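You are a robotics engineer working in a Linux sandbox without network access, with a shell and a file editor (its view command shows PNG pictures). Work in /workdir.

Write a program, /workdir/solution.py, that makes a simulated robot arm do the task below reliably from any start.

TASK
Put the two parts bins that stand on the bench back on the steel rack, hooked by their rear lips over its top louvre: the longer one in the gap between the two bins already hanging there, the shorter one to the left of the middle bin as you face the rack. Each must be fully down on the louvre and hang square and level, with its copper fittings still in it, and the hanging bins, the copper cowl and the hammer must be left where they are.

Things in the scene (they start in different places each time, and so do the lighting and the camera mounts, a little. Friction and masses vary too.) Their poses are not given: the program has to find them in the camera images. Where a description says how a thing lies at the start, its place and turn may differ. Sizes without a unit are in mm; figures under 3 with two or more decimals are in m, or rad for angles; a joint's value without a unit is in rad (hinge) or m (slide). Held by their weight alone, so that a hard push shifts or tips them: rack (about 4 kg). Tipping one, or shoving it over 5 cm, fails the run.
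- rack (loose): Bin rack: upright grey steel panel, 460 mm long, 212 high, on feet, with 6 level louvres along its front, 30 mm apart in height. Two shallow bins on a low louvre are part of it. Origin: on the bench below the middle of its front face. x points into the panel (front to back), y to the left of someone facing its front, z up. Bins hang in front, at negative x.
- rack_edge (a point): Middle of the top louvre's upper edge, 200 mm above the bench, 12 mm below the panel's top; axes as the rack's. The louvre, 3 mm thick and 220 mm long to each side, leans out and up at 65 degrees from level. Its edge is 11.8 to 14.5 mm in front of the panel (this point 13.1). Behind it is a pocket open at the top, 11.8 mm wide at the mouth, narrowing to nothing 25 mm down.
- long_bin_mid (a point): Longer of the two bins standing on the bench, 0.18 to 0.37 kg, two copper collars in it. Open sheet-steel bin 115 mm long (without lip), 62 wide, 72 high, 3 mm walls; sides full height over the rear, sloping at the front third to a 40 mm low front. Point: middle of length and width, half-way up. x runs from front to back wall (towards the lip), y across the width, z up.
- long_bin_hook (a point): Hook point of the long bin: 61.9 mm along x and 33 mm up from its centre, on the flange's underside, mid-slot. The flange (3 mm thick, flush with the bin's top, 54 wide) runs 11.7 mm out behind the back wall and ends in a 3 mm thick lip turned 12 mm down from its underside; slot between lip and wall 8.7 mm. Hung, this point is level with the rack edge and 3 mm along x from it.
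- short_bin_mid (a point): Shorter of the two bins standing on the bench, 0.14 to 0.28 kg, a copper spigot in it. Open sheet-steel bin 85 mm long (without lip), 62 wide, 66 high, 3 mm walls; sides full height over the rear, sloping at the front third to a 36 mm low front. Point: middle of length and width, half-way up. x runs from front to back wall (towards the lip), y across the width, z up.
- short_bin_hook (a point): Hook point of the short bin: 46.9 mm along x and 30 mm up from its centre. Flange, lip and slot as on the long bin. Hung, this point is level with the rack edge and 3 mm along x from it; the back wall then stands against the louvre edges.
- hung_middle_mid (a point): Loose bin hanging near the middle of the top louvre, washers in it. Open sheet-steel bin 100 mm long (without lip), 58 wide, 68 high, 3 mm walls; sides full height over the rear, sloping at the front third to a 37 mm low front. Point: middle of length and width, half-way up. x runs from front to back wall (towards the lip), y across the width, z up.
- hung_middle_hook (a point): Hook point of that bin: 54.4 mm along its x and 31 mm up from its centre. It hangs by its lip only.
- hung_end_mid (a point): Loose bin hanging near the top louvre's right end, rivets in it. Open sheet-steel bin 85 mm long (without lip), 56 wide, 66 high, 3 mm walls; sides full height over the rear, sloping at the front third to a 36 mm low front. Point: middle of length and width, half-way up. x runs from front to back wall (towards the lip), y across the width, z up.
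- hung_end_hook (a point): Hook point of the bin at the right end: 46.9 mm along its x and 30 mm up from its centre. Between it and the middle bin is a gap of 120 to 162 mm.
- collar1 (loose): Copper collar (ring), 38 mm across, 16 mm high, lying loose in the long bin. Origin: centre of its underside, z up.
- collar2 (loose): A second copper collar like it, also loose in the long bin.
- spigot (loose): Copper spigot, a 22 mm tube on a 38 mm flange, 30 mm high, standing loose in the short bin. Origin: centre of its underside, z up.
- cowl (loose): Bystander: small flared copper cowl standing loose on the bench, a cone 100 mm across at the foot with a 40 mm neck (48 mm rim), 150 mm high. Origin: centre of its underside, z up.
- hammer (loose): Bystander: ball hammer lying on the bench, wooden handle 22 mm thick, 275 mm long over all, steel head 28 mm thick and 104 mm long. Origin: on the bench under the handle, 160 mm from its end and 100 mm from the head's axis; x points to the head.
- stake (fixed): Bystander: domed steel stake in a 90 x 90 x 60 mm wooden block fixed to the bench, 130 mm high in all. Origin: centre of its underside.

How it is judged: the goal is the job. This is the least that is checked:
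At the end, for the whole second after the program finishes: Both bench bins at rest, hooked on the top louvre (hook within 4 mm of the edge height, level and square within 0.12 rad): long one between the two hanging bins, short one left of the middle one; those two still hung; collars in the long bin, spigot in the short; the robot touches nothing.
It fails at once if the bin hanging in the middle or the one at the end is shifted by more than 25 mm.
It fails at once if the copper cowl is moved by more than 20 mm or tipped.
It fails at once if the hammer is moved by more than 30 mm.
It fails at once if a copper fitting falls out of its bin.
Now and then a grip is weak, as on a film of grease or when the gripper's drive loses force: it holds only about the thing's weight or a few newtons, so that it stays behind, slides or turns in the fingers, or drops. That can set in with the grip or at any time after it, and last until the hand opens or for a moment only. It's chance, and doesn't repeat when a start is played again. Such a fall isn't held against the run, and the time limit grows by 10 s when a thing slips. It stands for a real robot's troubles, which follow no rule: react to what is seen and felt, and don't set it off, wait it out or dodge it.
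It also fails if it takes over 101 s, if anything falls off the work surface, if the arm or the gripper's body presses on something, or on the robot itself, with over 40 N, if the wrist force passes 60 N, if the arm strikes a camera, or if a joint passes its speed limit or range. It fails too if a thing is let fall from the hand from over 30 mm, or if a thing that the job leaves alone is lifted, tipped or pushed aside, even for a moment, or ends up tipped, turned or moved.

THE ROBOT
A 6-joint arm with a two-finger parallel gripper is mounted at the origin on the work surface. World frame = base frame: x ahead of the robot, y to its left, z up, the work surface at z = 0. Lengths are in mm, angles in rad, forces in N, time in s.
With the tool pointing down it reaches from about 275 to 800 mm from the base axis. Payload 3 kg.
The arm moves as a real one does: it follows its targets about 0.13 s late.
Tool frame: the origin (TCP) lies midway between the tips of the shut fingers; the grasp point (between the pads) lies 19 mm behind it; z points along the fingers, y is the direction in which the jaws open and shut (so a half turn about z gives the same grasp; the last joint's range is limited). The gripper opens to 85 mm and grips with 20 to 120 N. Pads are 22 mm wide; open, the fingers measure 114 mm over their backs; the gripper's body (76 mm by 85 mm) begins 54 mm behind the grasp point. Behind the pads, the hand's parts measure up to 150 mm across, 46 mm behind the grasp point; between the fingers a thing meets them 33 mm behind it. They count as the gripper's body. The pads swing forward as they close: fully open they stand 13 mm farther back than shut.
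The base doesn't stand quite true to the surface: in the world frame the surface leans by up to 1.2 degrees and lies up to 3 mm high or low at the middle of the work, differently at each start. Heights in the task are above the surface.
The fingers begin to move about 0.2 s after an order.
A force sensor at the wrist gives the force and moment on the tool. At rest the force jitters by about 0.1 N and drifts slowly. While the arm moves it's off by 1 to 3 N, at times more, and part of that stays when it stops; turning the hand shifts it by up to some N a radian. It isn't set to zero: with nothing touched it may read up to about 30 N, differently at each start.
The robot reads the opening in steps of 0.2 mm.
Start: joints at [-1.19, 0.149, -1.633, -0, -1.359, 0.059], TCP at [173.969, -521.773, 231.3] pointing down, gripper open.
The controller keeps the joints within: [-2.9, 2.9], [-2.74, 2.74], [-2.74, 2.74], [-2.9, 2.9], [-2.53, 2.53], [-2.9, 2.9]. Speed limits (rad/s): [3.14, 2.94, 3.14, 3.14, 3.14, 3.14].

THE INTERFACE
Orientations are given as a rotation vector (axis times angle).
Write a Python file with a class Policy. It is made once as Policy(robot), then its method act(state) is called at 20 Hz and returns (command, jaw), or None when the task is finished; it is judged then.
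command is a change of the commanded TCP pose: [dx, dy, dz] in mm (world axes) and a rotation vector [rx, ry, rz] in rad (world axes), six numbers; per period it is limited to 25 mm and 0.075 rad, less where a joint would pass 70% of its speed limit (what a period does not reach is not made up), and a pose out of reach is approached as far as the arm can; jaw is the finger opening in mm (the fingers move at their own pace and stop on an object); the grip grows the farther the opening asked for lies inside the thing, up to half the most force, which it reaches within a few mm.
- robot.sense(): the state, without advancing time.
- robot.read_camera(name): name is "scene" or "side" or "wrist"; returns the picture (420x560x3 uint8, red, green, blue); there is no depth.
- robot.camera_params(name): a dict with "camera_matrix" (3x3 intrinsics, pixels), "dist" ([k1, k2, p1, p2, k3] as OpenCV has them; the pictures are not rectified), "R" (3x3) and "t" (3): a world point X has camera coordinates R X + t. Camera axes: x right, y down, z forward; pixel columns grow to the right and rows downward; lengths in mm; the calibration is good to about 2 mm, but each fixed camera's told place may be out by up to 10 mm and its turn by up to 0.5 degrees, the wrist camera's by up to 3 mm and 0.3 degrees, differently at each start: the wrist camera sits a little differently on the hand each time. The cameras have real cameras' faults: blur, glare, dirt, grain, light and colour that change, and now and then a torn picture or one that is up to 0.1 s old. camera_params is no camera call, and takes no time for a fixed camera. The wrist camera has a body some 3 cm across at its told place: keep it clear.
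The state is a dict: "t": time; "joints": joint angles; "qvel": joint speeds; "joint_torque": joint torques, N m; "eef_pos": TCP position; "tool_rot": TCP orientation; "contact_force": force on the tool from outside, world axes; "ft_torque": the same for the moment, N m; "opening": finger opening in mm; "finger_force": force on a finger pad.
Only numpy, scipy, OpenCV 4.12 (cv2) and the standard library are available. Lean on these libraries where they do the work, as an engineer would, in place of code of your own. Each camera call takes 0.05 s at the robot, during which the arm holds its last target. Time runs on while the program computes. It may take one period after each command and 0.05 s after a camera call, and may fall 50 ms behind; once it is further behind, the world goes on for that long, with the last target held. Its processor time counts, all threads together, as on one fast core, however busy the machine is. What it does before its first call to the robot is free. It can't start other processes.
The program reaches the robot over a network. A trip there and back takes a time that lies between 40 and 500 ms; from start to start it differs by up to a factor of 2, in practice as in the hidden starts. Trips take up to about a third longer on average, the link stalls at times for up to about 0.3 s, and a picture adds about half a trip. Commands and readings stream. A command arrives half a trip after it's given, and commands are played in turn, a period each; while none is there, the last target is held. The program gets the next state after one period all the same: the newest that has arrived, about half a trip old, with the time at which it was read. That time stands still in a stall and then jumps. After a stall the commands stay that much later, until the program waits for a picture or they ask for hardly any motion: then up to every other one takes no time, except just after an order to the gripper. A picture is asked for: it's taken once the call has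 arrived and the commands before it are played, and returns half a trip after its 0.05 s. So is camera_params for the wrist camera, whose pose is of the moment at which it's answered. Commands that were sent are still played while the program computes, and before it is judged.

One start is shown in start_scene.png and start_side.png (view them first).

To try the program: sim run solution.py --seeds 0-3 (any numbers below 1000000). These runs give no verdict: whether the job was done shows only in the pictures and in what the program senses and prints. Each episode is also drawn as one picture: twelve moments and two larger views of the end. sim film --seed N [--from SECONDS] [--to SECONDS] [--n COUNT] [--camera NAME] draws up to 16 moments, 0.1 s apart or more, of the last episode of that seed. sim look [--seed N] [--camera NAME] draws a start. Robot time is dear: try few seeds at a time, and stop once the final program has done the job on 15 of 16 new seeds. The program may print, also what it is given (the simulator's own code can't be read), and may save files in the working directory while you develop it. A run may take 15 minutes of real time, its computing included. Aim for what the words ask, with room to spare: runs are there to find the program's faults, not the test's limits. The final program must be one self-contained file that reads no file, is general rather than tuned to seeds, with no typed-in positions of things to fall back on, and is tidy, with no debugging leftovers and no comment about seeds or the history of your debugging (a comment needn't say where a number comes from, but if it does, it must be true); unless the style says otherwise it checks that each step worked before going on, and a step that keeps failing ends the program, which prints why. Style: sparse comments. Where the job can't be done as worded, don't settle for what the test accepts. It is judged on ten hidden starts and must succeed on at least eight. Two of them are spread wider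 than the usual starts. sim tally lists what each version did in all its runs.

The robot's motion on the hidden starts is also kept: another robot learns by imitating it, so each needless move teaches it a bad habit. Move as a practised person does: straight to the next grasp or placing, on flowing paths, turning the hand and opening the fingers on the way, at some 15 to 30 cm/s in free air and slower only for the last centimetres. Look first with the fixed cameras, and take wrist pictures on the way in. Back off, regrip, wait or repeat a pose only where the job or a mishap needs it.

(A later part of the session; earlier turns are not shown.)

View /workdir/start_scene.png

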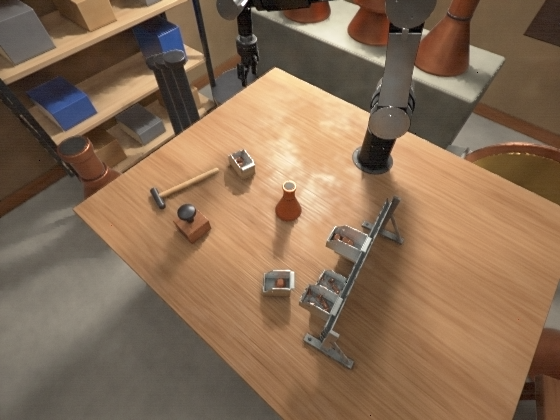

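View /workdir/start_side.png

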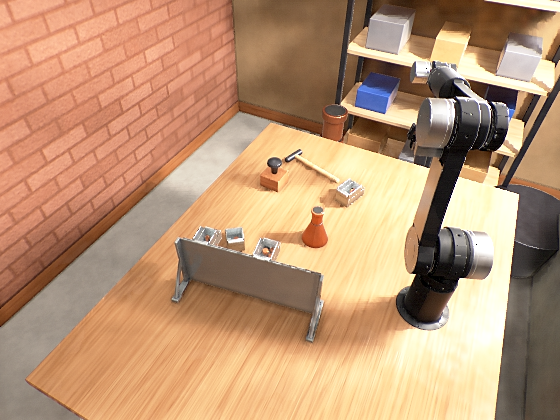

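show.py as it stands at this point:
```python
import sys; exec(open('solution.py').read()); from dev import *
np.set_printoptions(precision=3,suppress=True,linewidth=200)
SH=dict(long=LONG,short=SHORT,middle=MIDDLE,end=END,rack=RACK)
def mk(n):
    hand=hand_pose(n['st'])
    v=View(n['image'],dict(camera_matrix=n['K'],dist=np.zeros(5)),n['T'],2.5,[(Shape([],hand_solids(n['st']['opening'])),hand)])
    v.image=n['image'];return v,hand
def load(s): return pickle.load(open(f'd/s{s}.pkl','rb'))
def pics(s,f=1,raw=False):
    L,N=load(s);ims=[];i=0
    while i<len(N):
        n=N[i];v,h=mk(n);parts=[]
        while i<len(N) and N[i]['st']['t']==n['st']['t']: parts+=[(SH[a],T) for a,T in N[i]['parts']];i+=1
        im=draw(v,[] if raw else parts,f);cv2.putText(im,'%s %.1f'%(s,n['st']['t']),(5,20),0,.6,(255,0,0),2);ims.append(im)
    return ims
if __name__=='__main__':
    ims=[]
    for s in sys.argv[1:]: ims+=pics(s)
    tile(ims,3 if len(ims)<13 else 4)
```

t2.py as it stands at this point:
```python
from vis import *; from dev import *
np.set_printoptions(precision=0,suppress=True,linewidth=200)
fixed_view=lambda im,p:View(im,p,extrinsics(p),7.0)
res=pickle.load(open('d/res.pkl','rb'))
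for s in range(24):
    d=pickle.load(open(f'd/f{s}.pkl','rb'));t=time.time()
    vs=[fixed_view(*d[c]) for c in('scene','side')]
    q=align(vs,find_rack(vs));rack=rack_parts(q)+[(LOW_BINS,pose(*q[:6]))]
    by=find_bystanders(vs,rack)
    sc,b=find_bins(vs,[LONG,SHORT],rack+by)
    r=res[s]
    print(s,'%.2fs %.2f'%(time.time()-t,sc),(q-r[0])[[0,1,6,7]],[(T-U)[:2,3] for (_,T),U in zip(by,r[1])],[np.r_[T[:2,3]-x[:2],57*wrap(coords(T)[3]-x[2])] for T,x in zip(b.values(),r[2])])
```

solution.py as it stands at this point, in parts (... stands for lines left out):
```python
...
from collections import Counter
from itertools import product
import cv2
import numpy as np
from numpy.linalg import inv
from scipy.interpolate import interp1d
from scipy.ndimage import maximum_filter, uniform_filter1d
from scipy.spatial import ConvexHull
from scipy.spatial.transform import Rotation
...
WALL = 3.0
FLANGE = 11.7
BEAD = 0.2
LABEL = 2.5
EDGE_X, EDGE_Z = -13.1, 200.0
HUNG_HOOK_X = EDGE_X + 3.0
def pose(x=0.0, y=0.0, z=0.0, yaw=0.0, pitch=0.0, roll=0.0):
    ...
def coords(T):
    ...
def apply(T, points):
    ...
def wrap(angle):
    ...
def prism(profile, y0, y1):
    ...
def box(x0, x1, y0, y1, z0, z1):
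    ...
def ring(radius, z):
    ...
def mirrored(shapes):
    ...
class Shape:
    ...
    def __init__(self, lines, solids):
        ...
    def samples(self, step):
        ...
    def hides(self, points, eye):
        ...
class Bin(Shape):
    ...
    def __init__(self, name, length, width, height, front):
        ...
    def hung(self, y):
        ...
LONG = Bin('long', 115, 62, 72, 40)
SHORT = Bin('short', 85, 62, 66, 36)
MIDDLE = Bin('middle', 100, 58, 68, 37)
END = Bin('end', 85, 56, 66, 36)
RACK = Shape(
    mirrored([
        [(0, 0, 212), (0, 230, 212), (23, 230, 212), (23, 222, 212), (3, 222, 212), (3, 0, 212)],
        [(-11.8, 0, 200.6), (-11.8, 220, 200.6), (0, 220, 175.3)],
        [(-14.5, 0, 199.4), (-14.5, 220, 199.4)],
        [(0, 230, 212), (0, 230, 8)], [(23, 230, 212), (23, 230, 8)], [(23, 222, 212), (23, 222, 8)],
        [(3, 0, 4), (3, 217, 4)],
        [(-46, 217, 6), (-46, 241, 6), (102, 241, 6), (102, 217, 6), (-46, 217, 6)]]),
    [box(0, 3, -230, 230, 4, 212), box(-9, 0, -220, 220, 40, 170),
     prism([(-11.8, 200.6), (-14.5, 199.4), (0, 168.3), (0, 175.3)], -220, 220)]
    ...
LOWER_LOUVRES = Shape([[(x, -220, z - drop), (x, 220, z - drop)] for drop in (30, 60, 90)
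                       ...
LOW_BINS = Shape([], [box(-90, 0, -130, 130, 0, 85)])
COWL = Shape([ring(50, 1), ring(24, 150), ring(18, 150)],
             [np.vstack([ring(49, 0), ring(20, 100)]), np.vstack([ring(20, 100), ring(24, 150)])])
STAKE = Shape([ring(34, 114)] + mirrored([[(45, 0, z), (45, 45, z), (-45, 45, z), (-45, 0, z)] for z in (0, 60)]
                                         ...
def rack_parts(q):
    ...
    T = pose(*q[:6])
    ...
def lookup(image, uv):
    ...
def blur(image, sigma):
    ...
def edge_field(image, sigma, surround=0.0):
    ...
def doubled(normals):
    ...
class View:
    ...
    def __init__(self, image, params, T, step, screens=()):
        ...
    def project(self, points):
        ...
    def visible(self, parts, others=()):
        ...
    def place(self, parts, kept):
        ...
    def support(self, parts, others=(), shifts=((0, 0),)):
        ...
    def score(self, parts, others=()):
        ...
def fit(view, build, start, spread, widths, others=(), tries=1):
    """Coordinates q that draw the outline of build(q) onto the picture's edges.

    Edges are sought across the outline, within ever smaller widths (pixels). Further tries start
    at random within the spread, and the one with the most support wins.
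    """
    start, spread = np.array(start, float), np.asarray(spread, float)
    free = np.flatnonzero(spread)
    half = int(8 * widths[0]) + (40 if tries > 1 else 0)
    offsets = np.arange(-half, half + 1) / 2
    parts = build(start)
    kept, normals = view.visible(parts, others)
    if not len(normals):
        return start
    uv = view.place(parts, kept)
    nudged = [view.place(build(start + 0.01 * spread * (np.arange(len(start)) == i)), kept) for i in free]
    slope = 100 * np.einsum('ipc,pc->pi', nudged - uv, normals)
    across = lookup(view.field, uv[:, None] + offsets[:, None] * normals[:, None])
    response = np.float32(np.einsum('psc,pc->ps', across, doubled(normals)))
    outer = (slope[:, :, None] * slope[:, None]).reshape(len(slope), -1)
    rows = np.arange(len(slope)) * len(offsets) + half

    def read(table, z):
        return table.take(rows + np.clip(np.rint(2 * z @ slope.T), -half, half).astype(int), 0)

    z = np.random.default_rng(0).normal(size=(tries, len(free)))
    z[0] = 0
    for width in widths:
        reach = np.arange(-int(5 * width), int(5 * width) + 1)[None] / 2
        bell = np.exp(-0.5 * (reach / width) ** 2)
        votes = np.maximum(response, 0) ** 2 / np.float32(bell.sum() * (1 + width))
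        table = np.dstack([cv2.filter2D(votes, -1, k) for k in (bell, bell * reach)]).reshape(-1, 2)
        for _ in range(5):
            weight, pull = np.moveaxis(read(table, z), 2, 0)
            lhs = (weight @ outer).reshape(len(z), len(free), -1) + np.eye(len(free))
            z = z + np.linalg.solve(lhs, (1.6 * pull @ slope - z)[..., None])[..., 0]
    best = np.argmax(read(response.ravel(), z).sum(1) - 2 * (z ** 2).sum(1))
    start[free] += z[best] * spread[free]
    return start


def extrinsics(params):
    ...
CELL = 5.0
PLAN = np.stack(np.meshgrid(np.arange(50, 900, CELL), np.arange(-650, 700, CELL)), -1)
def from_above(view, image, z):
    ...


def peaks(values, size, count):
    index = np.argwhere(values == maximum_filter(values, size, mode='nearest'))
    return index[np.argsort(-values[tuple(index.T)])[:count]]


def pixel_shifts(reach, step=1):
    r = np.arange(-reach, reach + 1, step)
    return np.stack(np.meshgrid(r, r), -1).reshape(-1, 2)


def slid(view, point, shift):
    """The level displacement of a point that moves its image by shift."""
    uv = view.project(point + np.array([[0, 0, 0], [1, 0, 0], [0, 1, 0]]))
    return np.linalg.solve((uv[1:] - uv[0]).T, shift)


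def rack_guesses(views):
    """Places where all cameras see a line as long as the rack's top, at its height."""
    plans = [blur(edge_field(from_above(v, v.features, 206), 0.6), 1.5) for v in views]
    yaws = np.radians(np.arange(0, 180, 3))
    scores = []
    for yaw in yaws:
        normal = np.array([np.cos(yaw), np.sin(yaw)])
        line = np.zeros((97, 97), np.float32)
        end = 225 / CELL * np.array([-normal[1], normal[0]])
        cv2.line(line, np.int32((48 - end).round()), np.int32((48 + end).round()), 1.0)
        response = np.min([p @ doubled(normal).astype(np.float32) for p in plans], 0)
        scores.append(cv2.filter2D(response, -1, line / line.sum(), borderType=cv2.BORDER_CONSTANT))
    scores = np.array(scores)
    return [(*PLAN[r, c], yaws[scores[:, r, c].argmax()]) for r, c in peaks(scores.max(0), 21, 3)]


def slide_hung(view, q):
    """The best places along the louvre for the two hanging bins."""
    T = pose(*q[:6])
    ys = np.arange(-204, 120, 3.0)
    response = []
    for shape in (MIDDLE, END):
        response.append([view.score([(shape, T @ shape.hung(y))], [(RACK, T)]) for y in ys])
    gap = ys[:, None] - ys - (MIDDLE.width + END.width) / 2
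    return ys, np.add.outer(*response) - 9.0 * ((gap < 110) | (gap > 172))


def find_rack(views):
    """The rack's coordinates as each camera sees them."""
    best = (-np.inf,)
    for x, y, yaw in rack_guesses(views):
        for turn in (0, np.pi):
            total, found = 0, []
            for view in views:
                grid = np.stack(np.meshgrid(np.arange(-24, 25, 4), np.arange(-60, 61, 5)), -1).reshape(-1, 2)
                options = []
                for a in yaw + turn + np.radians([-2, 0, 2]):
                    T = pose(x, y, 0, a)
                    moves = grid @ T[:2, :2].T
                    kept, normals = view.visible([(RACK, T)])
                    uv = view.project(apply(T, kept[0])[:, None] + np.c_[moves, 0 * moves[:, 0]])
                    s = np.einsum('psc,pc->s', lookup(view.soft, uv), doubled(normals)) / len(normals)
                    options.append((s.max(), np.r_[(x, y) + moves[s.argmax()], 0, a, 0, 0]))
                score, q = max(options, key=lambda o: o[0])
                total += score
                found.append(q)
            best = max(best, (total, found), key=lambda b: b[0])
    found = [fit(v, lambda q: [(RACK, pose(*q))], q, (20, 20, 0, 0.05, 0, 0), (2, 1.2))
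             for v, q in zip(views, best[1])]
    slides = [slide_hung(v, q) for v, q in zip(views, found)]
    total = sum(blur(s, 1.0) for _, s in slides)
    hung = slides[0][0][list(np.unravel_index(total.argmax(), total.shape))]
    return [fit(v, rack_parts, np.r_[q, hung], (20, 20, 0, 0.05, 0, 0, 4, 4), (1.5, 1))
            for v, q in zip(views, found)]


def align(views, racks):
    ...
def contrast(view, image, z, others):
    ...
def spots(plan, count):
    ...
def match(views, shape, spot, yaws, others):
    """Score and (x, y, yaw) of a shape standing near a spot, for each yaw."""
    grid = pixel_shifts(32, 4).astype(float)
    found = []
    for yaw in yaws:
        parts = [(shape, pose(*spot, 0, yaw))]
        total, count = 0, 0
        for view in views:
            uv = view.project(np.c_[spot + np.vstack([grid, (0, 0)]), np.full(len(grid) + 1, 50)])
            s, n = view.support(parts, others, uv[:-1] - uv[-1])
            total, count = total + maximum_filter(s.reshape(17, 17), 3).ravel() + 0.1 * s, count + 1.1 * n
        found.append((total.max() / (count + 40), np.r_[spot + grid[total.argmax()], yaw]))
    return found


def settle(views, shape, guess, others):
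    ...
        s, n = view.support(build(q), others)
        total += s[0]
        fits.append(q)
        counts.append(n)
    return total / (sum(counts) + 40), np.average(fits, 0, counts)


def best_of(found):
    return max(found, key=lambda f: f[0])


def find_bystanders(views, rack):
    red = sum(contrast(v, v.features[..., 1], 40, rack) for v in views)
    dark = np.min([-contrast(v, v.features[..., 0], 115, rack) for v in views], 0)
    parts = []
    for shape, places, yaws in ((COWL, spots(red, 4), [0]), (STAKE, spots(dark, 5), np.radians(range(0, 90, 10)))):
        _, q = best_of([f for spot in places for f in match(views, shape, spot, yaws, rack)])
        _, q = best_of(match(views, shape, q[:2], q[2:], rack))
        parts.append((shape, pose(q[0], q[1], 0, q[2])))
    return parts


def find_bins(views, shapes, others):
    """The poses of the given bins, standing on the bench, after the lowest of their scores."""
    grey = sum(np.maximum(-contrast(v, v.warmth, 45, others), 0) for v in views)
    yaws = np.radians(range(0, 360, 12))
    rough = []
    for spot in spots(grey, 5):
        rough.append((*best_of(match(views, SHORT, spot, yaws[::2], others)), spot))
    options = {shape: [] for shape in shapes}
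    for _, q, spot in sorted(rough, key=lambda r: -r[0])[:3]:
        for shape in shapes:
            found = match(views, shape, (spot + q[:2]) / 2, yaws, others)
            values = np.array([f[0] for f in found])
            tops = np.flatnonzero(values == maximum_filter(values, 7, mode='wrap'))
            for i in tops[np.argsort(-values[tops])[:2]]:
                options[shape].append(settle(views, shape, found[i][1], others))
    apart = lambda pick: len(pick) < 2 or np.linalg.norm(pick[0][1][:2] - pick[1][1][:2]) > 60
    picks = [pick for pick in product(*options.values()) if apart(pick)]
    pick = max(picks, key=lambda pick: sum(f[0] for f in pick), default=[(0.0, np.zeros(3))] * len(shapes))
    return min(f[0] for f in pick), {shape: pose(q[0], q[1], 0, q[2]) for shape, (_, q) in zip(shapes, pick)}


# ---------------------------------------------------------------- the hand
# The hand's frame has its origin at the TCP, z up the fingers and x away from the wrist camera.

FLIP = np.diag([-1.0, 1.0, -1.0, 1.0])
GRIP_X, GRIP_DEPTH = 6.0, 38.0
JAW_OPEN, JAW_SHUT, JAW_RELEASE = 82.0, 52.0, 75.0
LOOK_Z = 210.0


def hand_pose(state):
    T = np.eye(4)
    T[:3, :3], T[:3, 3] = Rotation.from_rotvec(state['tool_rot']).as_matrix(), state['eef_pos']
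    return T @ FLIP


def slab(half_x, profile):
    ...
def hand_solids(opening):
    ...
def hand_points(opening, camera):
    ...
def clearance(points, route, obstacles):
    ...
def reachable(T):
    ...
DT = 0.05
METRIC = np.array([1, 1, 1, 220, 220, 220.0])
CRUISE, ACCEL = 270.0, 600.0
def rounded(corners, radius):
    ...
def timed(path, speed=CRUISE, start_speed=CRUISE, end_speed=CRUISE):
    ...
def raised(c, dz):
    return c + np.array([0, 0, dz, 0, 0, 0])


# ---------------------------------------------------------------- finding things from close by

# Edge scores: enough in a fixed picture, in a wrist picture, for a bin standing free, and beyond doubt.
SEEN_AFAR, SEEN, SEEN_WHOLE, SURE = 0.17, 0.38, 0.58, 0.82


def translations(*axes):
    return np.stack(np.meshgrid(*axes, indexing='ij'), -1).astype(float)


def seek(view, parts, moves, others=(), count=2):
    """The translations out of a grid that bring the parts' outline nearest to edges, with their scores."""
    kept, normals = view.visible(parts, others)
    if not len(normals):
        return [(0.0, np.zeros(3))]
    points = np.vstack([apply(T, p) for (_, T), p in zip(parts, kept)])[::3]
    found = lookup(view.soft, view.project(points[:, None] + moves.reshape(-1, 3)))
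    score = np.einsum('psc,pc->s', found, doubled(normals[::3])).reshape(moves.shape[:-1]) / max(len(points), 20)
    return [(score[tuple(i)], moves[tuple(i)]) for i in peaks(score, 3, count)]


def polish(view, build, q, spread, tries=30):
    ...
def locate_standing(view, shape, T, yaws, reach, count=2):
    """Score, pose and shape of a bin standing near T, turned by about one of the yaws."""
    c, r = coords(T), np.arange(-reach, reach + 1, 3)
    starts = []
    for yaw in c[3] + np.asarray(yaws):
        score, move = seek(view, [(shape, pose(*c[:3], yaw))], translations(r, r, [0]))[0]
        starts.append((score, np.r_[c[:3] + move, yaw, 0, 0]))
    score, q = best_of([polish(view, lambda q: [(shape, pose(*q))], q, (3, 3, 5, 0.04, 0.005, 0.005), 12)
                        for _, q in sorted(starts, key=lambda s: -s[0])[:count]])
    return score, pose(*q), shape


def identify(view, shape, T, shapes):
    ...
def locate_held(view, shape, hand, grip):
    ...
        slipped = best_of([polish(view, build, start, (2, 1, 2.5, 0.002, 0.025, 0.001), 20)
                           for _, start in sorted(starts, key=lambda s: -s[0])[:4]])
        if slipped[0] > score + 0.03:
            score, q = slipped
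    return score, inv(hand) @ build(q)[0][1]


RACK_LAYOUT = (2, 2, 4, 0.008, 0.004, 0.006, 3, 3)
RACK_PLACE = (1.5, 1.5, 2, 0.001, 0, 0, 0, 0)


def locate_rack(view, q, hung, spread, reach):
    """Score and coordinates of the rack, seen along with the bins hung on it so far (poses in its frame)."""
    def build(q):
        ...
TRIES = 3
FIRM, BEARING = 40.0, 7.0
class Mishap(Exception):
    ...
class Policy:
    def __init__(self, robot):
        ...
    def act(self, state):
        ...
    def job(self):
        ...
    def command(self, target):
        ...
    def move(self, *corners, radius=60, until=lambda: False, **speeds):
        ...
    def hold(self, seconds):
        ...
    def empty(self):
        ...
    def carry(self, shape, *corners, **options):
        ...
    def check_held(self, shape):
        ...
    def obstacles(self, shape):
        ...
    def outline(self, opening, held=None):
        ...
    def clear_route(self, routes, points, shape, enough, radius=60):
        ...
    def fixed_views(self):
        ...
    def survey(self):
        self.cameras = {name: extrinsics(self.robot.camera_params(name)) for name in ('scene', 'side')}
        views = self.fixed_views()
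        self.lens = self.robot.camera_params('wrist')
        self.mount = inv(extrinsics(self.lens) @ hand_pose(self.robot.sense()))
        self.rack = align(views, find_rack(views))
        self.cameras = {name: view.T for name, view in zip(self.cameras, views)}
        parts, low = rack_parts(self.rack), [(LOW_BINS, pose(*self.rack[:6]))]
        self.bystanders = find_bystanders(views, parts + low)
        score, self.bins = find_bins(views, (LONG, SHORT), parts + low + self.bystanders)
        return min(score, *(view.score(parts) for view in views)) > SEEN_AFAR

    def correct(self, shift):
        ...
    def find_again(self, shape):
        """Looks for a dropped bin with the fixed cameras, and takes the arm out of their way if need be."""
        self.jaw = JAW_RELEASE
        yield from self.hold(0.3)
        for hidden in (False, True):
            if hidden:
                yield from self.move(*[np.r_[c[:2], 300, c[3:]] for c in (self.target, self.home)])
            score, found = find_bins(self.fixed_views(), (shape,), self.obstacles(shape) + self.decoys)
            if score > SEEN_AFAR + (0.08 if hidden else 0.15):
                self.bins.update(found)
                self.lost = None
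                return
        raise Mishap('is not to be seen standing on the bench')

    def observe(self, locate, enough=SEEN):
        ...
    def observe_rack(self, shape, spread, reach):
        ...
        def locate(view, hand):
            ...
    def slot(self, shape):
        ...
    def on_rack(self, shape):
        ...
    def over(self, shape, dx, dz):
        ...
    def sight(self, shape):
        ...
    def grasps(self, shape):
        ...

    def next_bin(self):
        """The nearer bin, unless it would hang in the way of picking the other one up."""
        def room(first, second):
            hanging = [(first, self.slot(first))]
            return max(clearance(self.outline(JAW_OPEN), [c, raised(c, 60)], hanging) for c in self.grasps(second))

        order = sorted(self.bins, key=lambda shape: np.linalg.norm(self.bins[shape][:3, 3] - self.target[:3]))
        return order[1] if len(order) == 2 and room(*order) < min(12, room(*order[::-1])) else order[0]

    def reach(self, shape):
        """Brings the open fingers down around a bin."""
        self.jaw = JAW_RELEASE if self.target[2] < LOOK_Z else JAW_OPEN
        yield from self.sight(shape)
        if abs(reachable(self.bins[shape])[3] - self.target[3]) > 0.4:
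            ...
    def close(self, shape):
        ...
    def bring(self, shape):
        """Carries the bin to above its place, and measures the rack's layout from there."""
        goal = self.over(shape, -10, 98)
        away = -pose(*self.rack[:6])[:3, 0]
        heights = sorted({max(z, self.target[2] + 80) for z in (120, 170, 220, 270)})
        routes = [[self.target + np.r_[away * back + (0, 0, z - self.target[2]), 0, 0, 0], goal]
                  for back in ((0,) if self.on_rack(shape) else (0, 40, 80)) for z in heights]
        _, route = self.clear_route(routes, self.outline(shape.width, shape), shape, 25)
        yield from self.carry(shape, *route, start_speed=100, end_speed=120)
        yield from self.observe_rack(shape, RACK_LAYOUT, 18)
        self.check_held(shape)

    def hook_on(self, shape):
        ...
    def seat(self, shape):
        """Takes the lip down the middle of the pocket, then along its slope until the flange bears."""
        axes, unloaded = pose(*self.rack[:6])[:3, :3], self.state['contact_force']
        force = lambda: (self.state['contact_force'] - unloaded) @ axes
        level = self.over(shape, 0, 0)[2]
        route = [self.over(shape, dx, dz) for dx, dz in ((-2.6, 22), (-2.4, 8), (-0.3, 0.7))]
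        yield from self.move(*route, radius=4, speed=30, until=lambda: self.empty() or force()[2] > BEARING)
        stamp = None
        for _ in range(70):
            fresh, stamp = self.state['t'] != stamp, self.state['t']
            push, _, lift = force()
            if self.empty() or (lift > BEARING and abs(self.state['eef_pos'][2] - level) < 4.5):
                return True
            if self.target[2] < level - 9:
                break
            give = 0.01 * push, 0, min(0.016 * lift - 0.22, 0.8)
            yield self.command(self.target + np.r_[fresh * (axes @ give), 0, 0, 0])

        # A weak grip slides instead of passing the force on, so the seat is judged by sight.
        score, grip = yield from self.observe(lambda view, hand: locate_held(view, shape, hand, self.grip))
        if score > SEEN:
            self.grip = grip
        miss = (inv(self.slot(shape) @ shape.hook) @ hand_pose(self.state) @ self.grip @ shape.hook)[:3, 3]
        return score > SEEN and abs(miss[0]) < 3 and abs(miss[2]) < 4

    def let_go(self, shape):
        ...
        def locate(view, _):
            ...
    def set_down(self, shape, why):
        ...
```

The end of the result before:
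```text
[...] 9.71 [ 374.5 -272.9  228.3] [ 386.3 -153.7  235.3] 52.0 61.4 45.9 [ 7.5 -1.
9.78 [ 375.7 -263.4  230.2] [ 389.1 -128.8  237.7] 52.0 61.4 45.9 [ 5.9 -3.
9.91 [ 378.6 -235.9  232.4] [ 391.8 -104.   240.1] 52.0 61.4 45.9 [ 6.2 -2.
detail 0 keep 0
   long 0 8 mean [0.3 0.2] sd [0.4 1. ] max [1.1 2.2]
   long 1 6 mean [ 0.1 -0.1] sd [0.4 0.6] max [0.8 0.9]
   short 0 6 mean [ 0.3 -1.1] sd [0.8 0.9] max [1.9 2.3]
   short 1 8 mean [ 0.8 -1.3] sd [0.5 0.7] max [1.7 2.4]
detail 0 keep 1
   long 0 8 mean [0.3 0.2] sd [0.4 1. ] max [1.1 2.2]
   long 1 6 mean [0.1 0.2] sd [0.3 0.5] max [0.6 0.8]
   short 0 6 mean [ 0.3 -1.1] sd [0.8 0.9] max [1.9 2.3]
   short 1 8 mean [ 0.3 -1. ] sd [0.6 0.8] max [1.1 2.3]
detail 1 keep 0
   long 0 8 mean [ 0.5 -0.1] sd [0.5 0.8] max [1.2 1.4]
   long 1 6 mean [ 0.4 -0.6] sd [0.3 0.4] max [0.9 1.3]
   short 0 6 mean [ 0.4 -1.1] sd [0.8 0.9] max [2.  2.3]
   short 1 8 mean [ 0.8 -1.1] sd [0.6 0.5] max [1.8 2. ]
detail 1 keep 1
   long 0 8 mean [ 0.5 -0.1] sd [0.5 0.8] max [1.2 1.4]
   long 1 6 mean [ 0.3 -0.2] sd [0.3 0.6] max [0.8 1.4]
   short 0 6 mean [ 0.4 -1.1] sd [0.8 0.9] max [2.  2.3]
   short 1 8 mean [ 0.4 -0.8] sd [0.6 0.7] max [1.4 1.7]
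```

```bash
cd /workdir; python3 - <<'E'
s=open('solution.py').read()
def rep(a,b,n=1):
    global s
    assert s.count(a)==n,(a,s.count(a)); s=s.replace(a,b)
a=s.index("def slid(");b=s.index("def rack_guesses");s=s[:a]+s[b:]
a=s.index("def pixel_shifts");b=s.index("def rack_guesses");s=s[:a]+"def best_of(found):\n    return max(found, key=lambda f: f[0])\n\n\ndef grid_of(*axes):\n    return np.stack(np.meshgrid(*axes, indexing='ij'), -1).astype(float)\n\n\n"+s[b:].replace("def best_of(found):\n    return max(found, key=lambda f: f[0])\n\n\n","")
rep("def translations(*axes):\n    return np.stack(np.meshgrid(*axes, indexing='ij'), -1).astype(float)\n\n\n","")
s=s.replace("translations(","grid_of(")
rep("pixel_shifts(32, 4).astype(float)","grid_of(range(-32, 33, 4), range(-32, 33, 4)).reshape(-1, 2)")
rep("""    best = (-np.inf,)
""","""    grid = grid_of(range(-24, 25, 4), range(-60, 61, 5)).reshape(-1, 2)
    best = (-np.inf,)
""")
rep("                grid = np.stack(np.meshgrid(np.arange(-24, 25, 4), np.arange(-60, 61, 5)), -1).reshape(-1, 2)\n","")
rep("max(options, key=lambda o: o[0])","best_of(options)")
rep("max(best, (total, found), key=lambda b: b[0])","best_of([best, (total, found)])")
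rep('"""The best places along the louvre for the two hanging bins."""','"""Places along the louvre, and a score for each pair of them as the middle and the end bin\'s."""')
rep('"""The poses of the given bins, standing on the bench, after the lowest of their scores."""','"""The lowest score among, and the poses of, the given bins standing on the bench."""')
rep("def seek(view, parts, moves, others=(), count=2):","def seek(view, parts, moves):")
rep("""    kept, normals = view.visible(parts, others)
    if not len(normals):
        return [(0.0""","""    kept, normals = view.visible(parts)
    if not len(normals):
        return [(0.0""")
rep("peaks(score, 3, count)]","peaks(score, 3, 2)]")
rep("def find_bystanders(views, rack):","def find_bystanders(views, others):")
for x in ("40, rack)","115, rack)","yaws, rack)","q[2:], rack)"): rep(x,x.replace("rack","others"))
rep("LOOK_Z = 210.0\n","LOOK_Z = 210.0\nHAND_BULK = Shape([], [box(-45, 45, -85, 85, -10, 170), box(-100, 55, -55, 55, 110, 400)])\n")
rep("""        parts, low = rack_parts(self.rack), [(LOW_BINS, pose(*self.rack[:6]))]
        self.bystanders = find_bystanders(views, parts + low)
        score, self.bins = find_bins(views, (LONG, SHORT), parts + low + self.bystanders)
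        return min(score, *(view.score(parts) for view in views)) > SEEN_AFAR
""","""        rack = rack_parts(self.rack)
        known = rack + [(LOW_BINS, pose(*self.rack[:6])), (HAND_BULK, pose(*self.target))]
        self.bystanders = find_bystanders(views, known)
        score, self.bins = find_bins(views, (LONG, SHORT), known + self.bystanders)
        return min(score, *(view.score(rack) for view in views)) > SEEN_AFAR
""")
rep("""            score, found = find_bins(self.fixed_views(), (shape,), self.obstacles(shape) + self.decoys)
""","""            known = self.obstacles(shape) + self.decoys + [(HAND_BULK, pose(*self.target))]
            score, found = find_bins(self.fixed_views(), (shape,), known)
""")
rep('''"""The nearer bin, unless it would hang in the way of picking the other one up."""''','''"""The long bin first, as its place shows more of the rack, unless it would hang in the other's way."""''')
rep("""        order = sorted(self.bins, key=lambda shape: np.linalg.norm(self.bins[shape][:3, 3] - self.target[:3]))
        return order[1] if len(order) == 2 and room(*order) < min(12, room(*order[::-1])) else order[0]
""","""        if len(self.bins) == 1:
            return next(iter(self.bins))
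        return SHORT if room(LONG, SHORT) < min(12, room(SHORT, LONG)) else LONG
""")
rep("RACK_LAYOUT = (","# How far each of the rack's coordinates may move in a fit: all of them, or only its position.\nRACK_LAYOUT = (")
rep("""        yield from self.observe_rack(shape, RACK_LAYOUT, 18)
""","""        yield from self.observe_rack(shape, *((RACK_PLACE, 8) if LONG in self.hung else (RACK_LAYOUT, 18)))
""")
rep("and measures the rack's layout from there","and measures the rack from there")
rep("starts.append((score, np.r_[c[:3] + move, yaw, 0, 0]))","starts.append((score, np.r_[c[:3] + move, yaw, c[4:]]))")
rep("[(shape, pose(*c[:3], yaw))]","[(shape, pose(*c[:3], yaw, *c[4:]))]")
rep("so the seat is judged by sight.","so see whether the lip is in the pocket.")
rep("abs(miss[0]) < 3 and abs(miss[2]) < 4","abs(miss[0]) < 3.5 and -4 < miss[2] < 7")
rep("""np.array([0, 0, dz, 0, 0, 0])""","""np.array([0, 0, dz, 0, 0, 0])""")
open('solution.py','w').write(s)
E
cat > t2.py <<'E'
from show import *
from multiprocessing import Pool
class Rb:
    def __init__(s,d): s.d=d
    def read_camera(s,n): return s.d[n][0]
    def camera_params(s,n): return s.d['scene' if n=='wrist' else n][1]
    def sense(s): return s.d['st']
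def one(s):
    d=pickle.load(open(f'd/f{s}.pkl','rb'));p=Policy(Rb(d));p.target=reachable(hand_pose(d['st']))
    global find_bins
    fb=find_bins;sc=[]
    def find_bins(*a):
        r=fb(*a);sc.append(r[0]);return r
    ok=p.survey();find_bins=fb;v=p.fixed_views()[0];v.image=d['scene'][0]
    im=draw(v,list(p.bins.items())+p.bystanders+rack_parts(p.rack)[1:],1.3,(150,120,460,380))[:335,:400]
    cv2.putText(im,str(s),(5,20),0,.6,(255,0,0),2)
    return f'{s} {ok} {sc[0]:.2f} {p.rack[[0,1,3,6,7]].round(1)} {[coords(T)[[0,1,3]].round(1) for T in p.bins.values()]}',im
if __name__=='__main__':
    r=Pool(4).map(one,[1007]+list(range(30,54))+list(range(24)))
    for l,_ in r: print(l)
    tile([i for _,i in r[:25]],5)
E
OMP_NUM_THREADS=1 python3 t2.py
```

View /workdir/v.png

```text
multiprocessing.pool.RemoteTraceback: 
"""
Traceback (most recent call last):
  File "/workdir/t2.py", line 17, in one
    return f'{s} {ok} {sc[0]:.2f} {p.rack[[0,1,3,6,7]].round(1)} {[coords(T)[[0,1,3]].round(1) for T in p.bins.values()]}',im
                       ~~^^^
IndexError: list index out of range
"""

The above exception was the direct cause of the following exception:

Traceback (most recent call last):
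  File "/workdir/t2.py", line 19, in <module>
    r=Pool(4).map(one,[1007]+list(range(30,54))+list(range(24)))
IndexError: list index out of range
```

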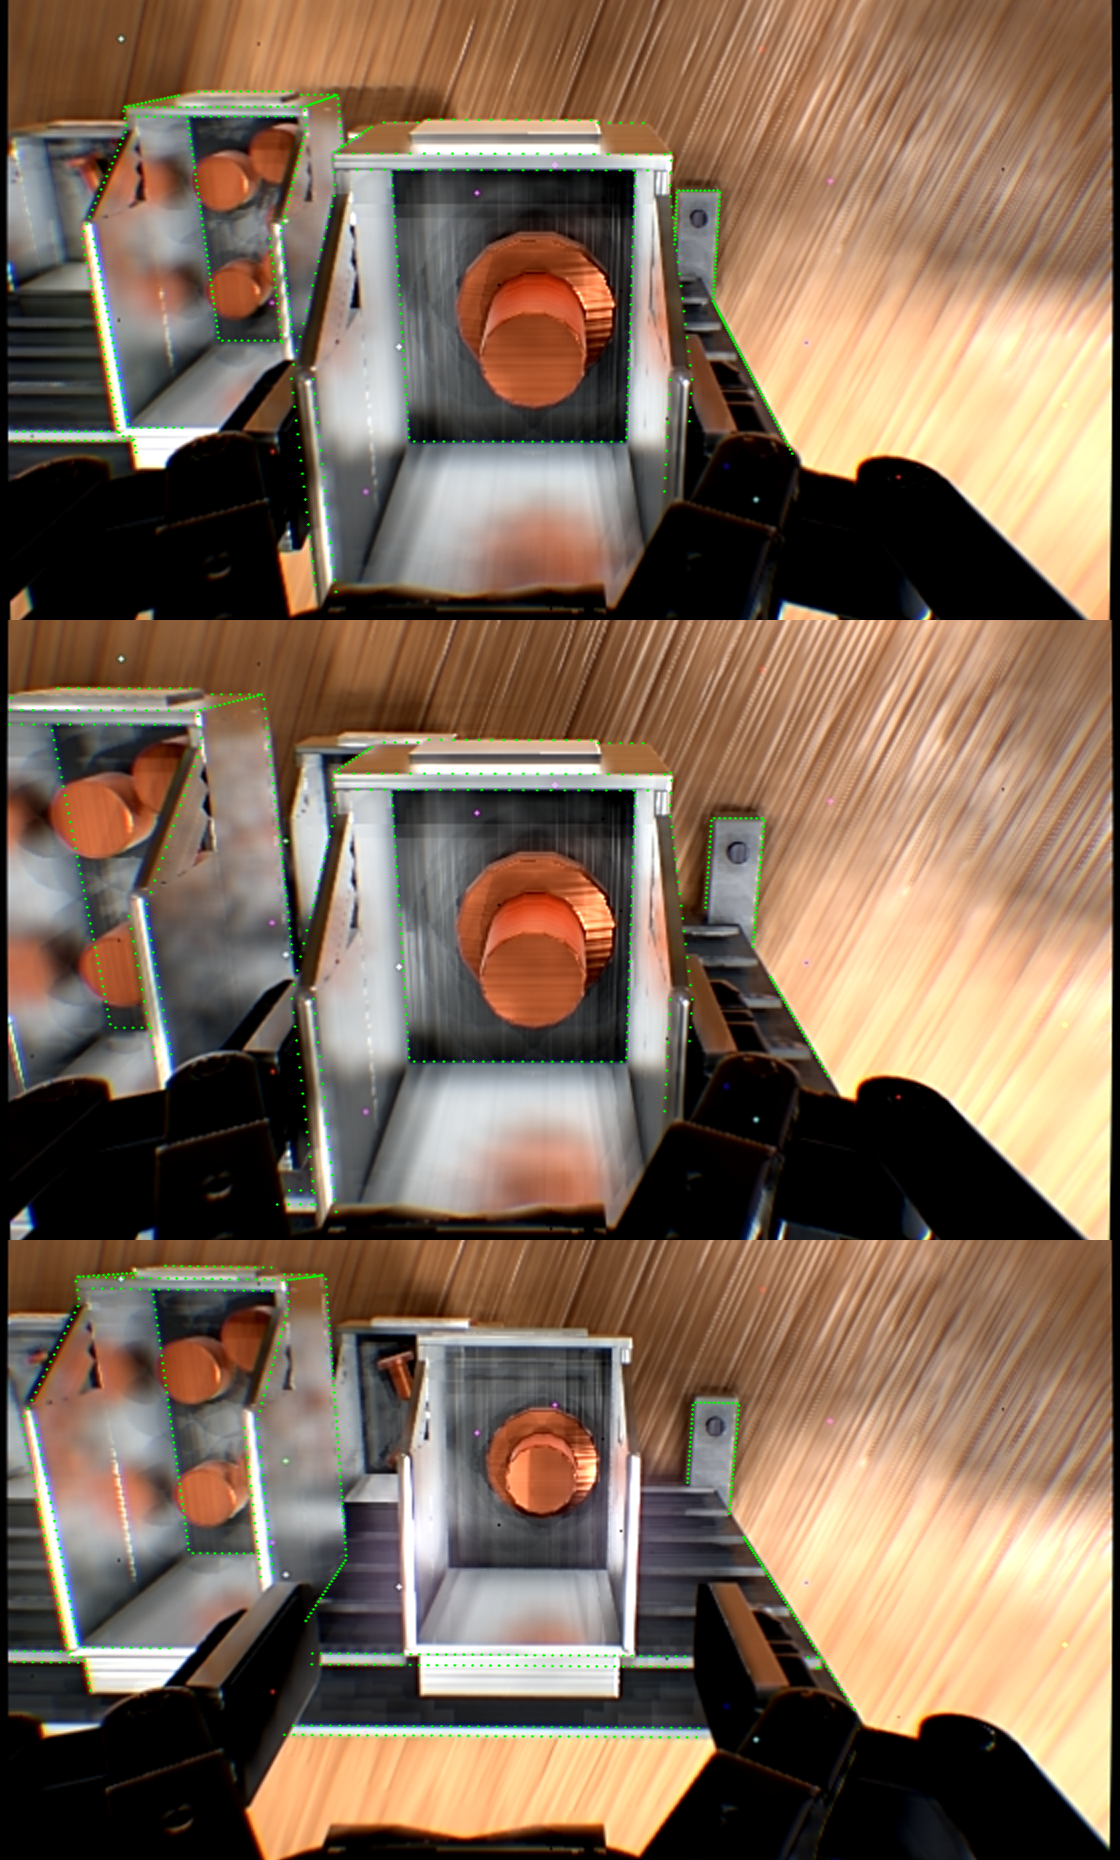

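```bash
cd /workdir; python3 - <<'E'
s=open('t2.py').read()
a=s.index("    global find_bins");b=s.index("    im=draw")
s=s[:a]+'''    import show
    fb=show.find_bins;sp=show.spots;sc=[];S=[]
    def f(*a):
        r=fb(*a);sc.append(r[0]);return r
    def g(pl,c):
        S[:]=sp(pl,12);return sp(pl,c)
    show.find_bins=f;show.spots=g
    ok=p.survey();show.find_bins=fb;show.spots=sp;v=p.fixed_views()[0];v.image=d['scene'][0]
    ok=(ok,[int(np.argmin(np.linalg.norm(np.array(S)-T[:2,3],axis=1))) for T in p.bins.values()])
'''+s[b:]
open('t2.py','w').write(s)
E
OMP_NUM_THREADS=1 python3 t2.py
```

View /workdir/v.png

```text
1007 (np.True_, [3, 0]) 0.27 [ 416.2  348.5    1.8   34.  -179.4] [array([  92.9, -640. ,    1.6]), array([654.9,   4.7,   1.5])]
30 (np.True_, [1, 0]) 0.43 [ 513.5  214.4    1.9   37.9 -165.2] [array([ 571.1, -117.3,    2.5]), array([ 575.2, -333. ,    2.7])]
31 (np.True_, [0, 1]) 0.39 [ 548.   247.2    1.9   22.7 -170.7] [array([ 416.2, -369.1,    1. ]), array([559.9,  44.7,   2.7])]
32 (np.True_, [0, 3]) 0.38 [ 494.4  278.8    1.8   37.8 -169.9] [array([ 480.1, -160.1,    2. ]), array([548.6,  -2.4,   1.3])]
33 (np.True_, [0, 1]) 0.40 [ 399.3  315.6    1.8   22.6 -170.8] [array([ 356. , -338.9,    2.5]), array([ 685.2, -107.8,    1.7])]
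34 (np.True_, [2, 0]) 0.41 [ 447.7  284.3    1.9   35.  -160.6] [array([ 440.2, -250.4,   -3.1]), array([ 548.2, -108.1,    2.9])]
35 (np.True_, [1, 0]) 0.42 [ 456.7  373.5    2.    20.8 -159.4] [array([ 511.8, -351.1,    0.8]), array([493.3,  17.8,   0.8])]
36 (np.True_, [2, 0]) 0.43 [ 500.7  295.8    1.8   26.5 -177.5] [array([583.6, -45.1,   1.4]), array([ 480.8, -262.6,    2.5])]
37 (np.True_, [1, 2]) 0.41 [ 490.   324.2    1.9   25.  -178.1] [array([ 539. , -108.7,    1.1]), array([ 430.9, -261.4,    1.4])]
38 (np.True_, [1, 0]) 0.43 [ 442.6  219.1    1.9   20.5 -168.7] [array([ 408.2, -397.6,    1.9]), array([595.9, -28.1,   2.7])]
39 (np.True_, [0, 1]) 0.41 [ 420.9  286.     1.8   35.1 -164.7] [array([ 406.6, -279.1,    1.9]), array([514.1, -92.4,   1. ])]
40 (np.True_, [2, 0]) 0.38 [ 503.3  227.7    1.7   35.5 -166.3] [array([477.7, -40.2,   1.5]), array([ 453.3, -358.6,    1. ])]
41 (np.True_, [1, 0]) 0.40 [ 446.7  254.9    2.    24.4 -168.7] [array([555.1,   1.3,   3.1]), array([ 483.4, -315.1,    1. ])]
42 (np.True_, [2, 0]) 0.30 [ 459.   334.2    1.9   41.3 -169.3] [array([ 434.1, -236.1,    1.2]), array([638.1, -23.8,   2.3])]
43 (np.True_, [0, 1]) 0.36 [ 449.4  153.6    2.    23.7 -170.6] [array([ 531. , -380.5,    0.7]), array([583.1,  12.1,   1.9])]
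44 (np.True_, [1, 0]) 0.41 [ 527.2  192.6    2.    35.4 -165.6] [array([623.9, -57.1,   0.8]), array([ 457.8, -344.8,    1.2])]
45 (np.True_, [2, 0]) 0.42 [ 525.6  285.7    2.    33.6 -168.5] [array([ 566.6, -342.7,    1.9]), array([602.6,  80.6,   0.8])]
46 (np.True_, [0, 1]) 0.42 [ 473.8  185.2    1.9   18.2 -165.4] [array([ 576.3, -135.5,    2.5]), array([ 408.6, -298.7,    1.5])]
47 (np.True_, [1, 0]) 0.37 [ 534.2  319.4    1.7   26.6 -173.5] [array([ 573.9, -119.7,    1.7]), array([ 414.6, -379.4,    1.2])]
48 (np.True_, [0, 1]) 0.38 [ 406.8  347.     1.9   34.3 -176.3] [array([ 444.6, -295.1,    1.5]), array([597.3,  82.8,   1.5])]
49 (np.True_, [1, 0]) 0.45 [ 451.   367.3    1.9   21.2 -175.9] [array([510.6, -37.6,   2.1]), array([ 443.5, -203.9,    0.8])]
50 (np.True_, [0, 1]) 0.39 [ 561.6  220.5    2.    30.2 -176.4] [array([ 526.4, -344.1,    3.1]), array([539.1, -26.1,   2.1])]
51 (np.True_, [0, 2]) 0.40 [ 526.5  270.7    1.8   23.9 -167.3] [array([471.5, -64. ,   3.1]), array([ 428.8, -328.2,    2.1])]
52 (np.True_, [0, 1]) 0.50 [ 460.2  253.     1.7   36.7 -160.5] [array([ 445.2, -377.9,    0.8]), array([ 610.4, -102.9,    0.8])]
53 (np.True_, [1, 0]) 0.38 [ 457.1  301.7    2.    31.4 -165.6] [array([569.3, -12.7,   2.5]), array([ 498.7, -227.7,    2.7])]
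0 (np.True_, [1, 0]) 0.36 [ 463.4  377.6    1.7   38.8 -159. ] [array([525.2,  41.5,   1. ]), array([ 448.1, -424.7,    1.7])]
1 (np.True_, [0, 2]) 0.45 [ 457.4  421.4    2.    25.1 -179.1] [array([ 432.7, -305.5,    1.8]), array([531.1,   6.9,   1.3])]
2 (np.True_, [1, 0]) 0.40 [ 451.4  300.1    1.7   32.1 -165.8] [array([568.9, -34.6,   2.1]), array([ 409.7, -249.6,    1.1])]
3 (np.True_, [1, 0]) 0.38 [ 425.5  367.3    1.9   27.8 -174.9] [array([ 463.2, -380.3,    3. ]), array([ 522.7, -103.4,    1.5])]
4 (np.True_, [1, 0]) 0.33 [ 525.9  259.1    1.7   25.6 -168.1] [array([ 553.9, -305.6,    1.6]), array([546.3, -32.3,   2.1])]
5 (np.True_, [2, 0]) 0.43 [ 486.9  371.2    1.8   30.5 -156.7] [array([486.2,  57. ,   2.7]), array([ 550. , -293.3,    0.8])]
6 (np.True_, [1, 0]) 0.41 [ 467.5  380.8    1.8   32.5 -177.6] [array([ 533.9, -164.7,    2.6]), array([ 501.7, -300.7,    1.7])]
7 (np.True_, [1, 0]) 0.48 [ 442.3  408.9    1.8   39.  -168.6] [array([ 459.8, -299.9,    2.1]), array([614.1,   9.6,   3.1])]
8 (np.True_, [0, 1]) 0.42 [ 456.3  216.3    2.    24.2 -171.6] [array([ 433.7, -399.1,    1.7]), array([532.3, -14.3,   2.3])]
9 (np.True_, [1, 0]) 0.35 [ 481.5  353.     2.    36.9 -168.1] [array([615.2, -64. ,   2.6]), array([ 493.6, -214.5,    2.5])]
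10 (np.True_, [0, 1]) 0.33 [ 545.3  238.     1.8   20.9 -159.7] [array([ 446.5, -234.7,    3. ]), array([516.5,  52.3,   2.9])]
11 (np.True_, [1, 0]) 0.48 [ 455.3  255.3    1.7   37.6 -165.3] [array([ 373.6, -407.6,    2.6]), array([515.4,  35.9,   2.1])]
12 (np.True_, [1, 0]) 0.44 [ 395.5  422.2    1.8   23.2 -160.4] [array([558.4,  54.9,   1.8]), array([ 445.7, -419. ,    1.2])]
13 (np.True_, [1, 0]) 0.38 [ 543.5  328.3    1.8   37.5 -158.1] [array([504.2, -66.4,   1.7]), array([ 436.9, -363.1,    1.9])]
14 (np.True_, [1, 0]) 0.44 [ 442.1  399.1    2.    31.  -165. ] [array([ 604.8, -197.4,    1.9]), array([506.7,  67. ,   1.5])]
15 (np.True_, [1, 0]) 0.46 [ 464.5  261.9    1.7   23.6 -156.5] [array([ 558.6, -238.6,    2.8]), array([527.2, -83.5,   2.9])]
16 (np.True_, [1, 0]) 0.39 [ 504.4  332.     1.8   20.6 -161.7] [array([530.3,  43. ,   3.1]), array([ 458.1, -225.8,    1.4])]
17 (np.True_, [0, 2]) 0.44 [ 436.6  208.     1.8   26.9 -179. ] [array([ 402.5, -235.8,    0.8]), array([667.9, -41.6,   1.1])]
18 (np.True_, [0, 1]) 0.46 [ 482.7  258.5    1.7   32.  -173. ] [array([ 396. , -366.1,    0.8]), array([668. ,  -3.2,   2.3])]
19 (np.True_, [1, 0]) 0.36 [ 420.2  433.6    1.7   34.9 -159.8] [array([ 354.6, -372.2,    2.1]), array([520.9,  12.6,   2.9])]
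20 (np.True_, [1, 0]) 0.42 [ 463.3  346.4    1.9   19.9 -168.8] [array([ 595.3, -205. ,    2.7]), array([ 412.8, -331.5,    0.8])]
21 (np.True_, [1, 0]) 0.31 [ 538.   309.2    1.7   38.  -163.5] [array([ 592.3, -109. ,    2.3]), array([ 455.9, -291.8,    1.5])]
22 (np.True_, [0, 1]) 0.38 [ 496.1  208.4    1.9   36.9 -169.1] [array([ 393.9, -273.1,    2.5]), array([704.5,  28.5,   2.9])]
23 (np.True_, [1, 0]) 0.41 [ 461.6  279.2    1.7   35.1 -168.6] [array([539.8,   9.4,   1.7]), array([ 491.1, -410.1,    2.5])]
```

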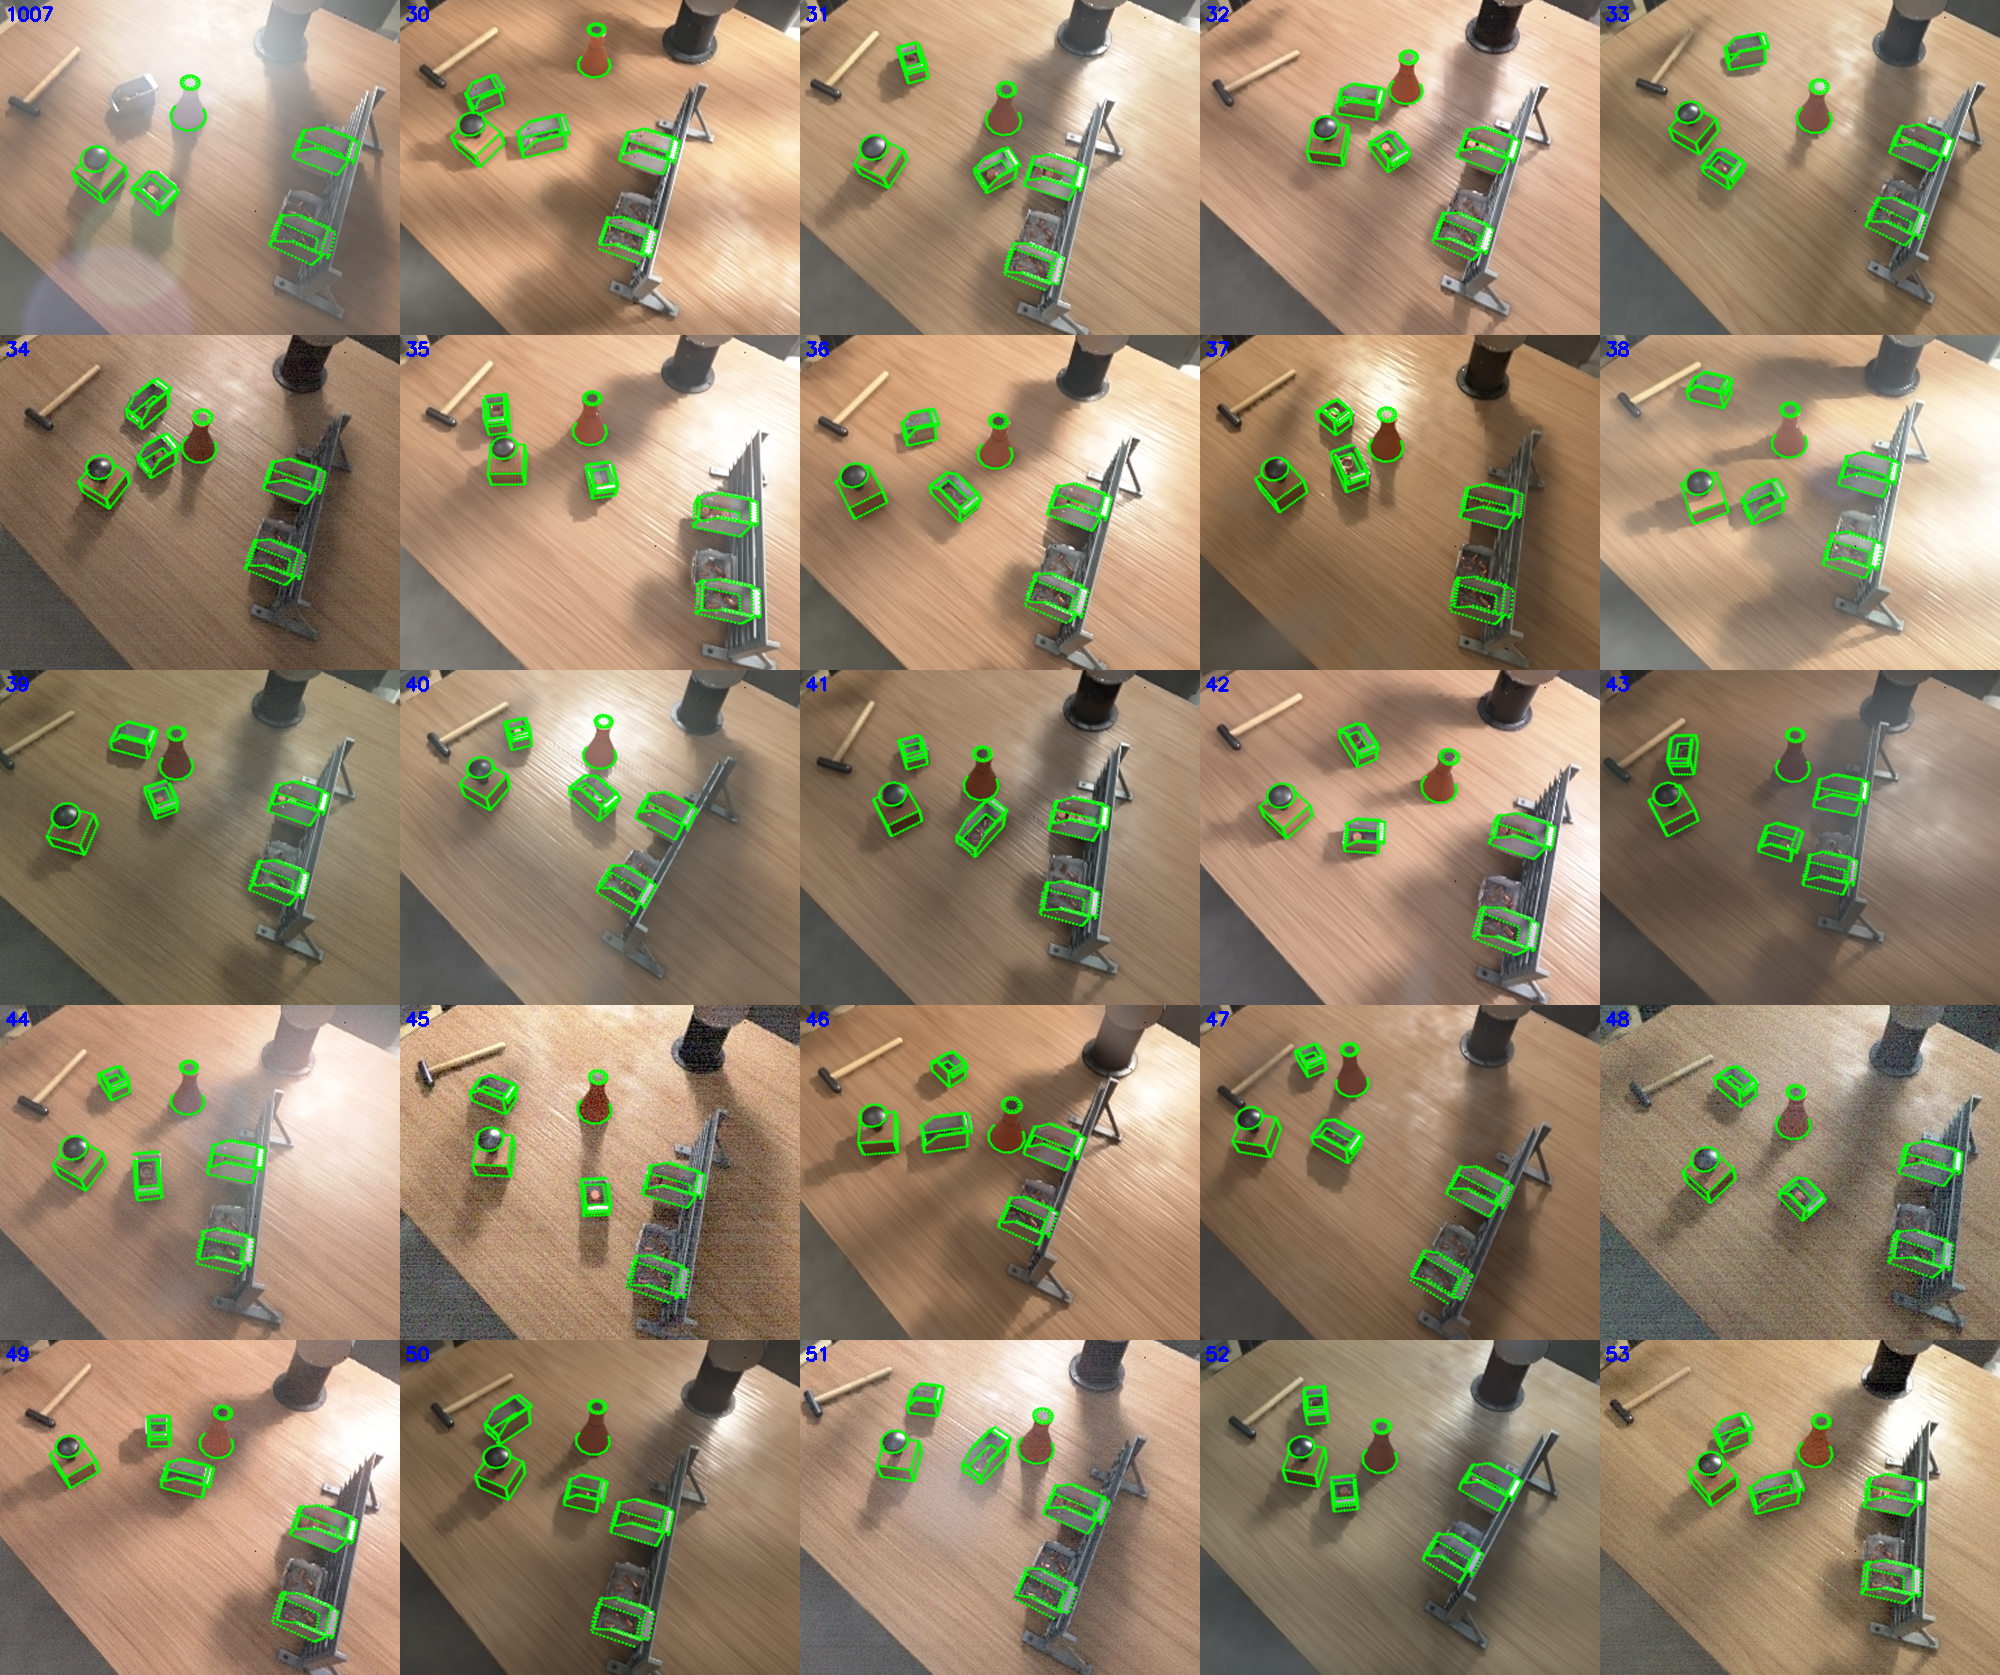

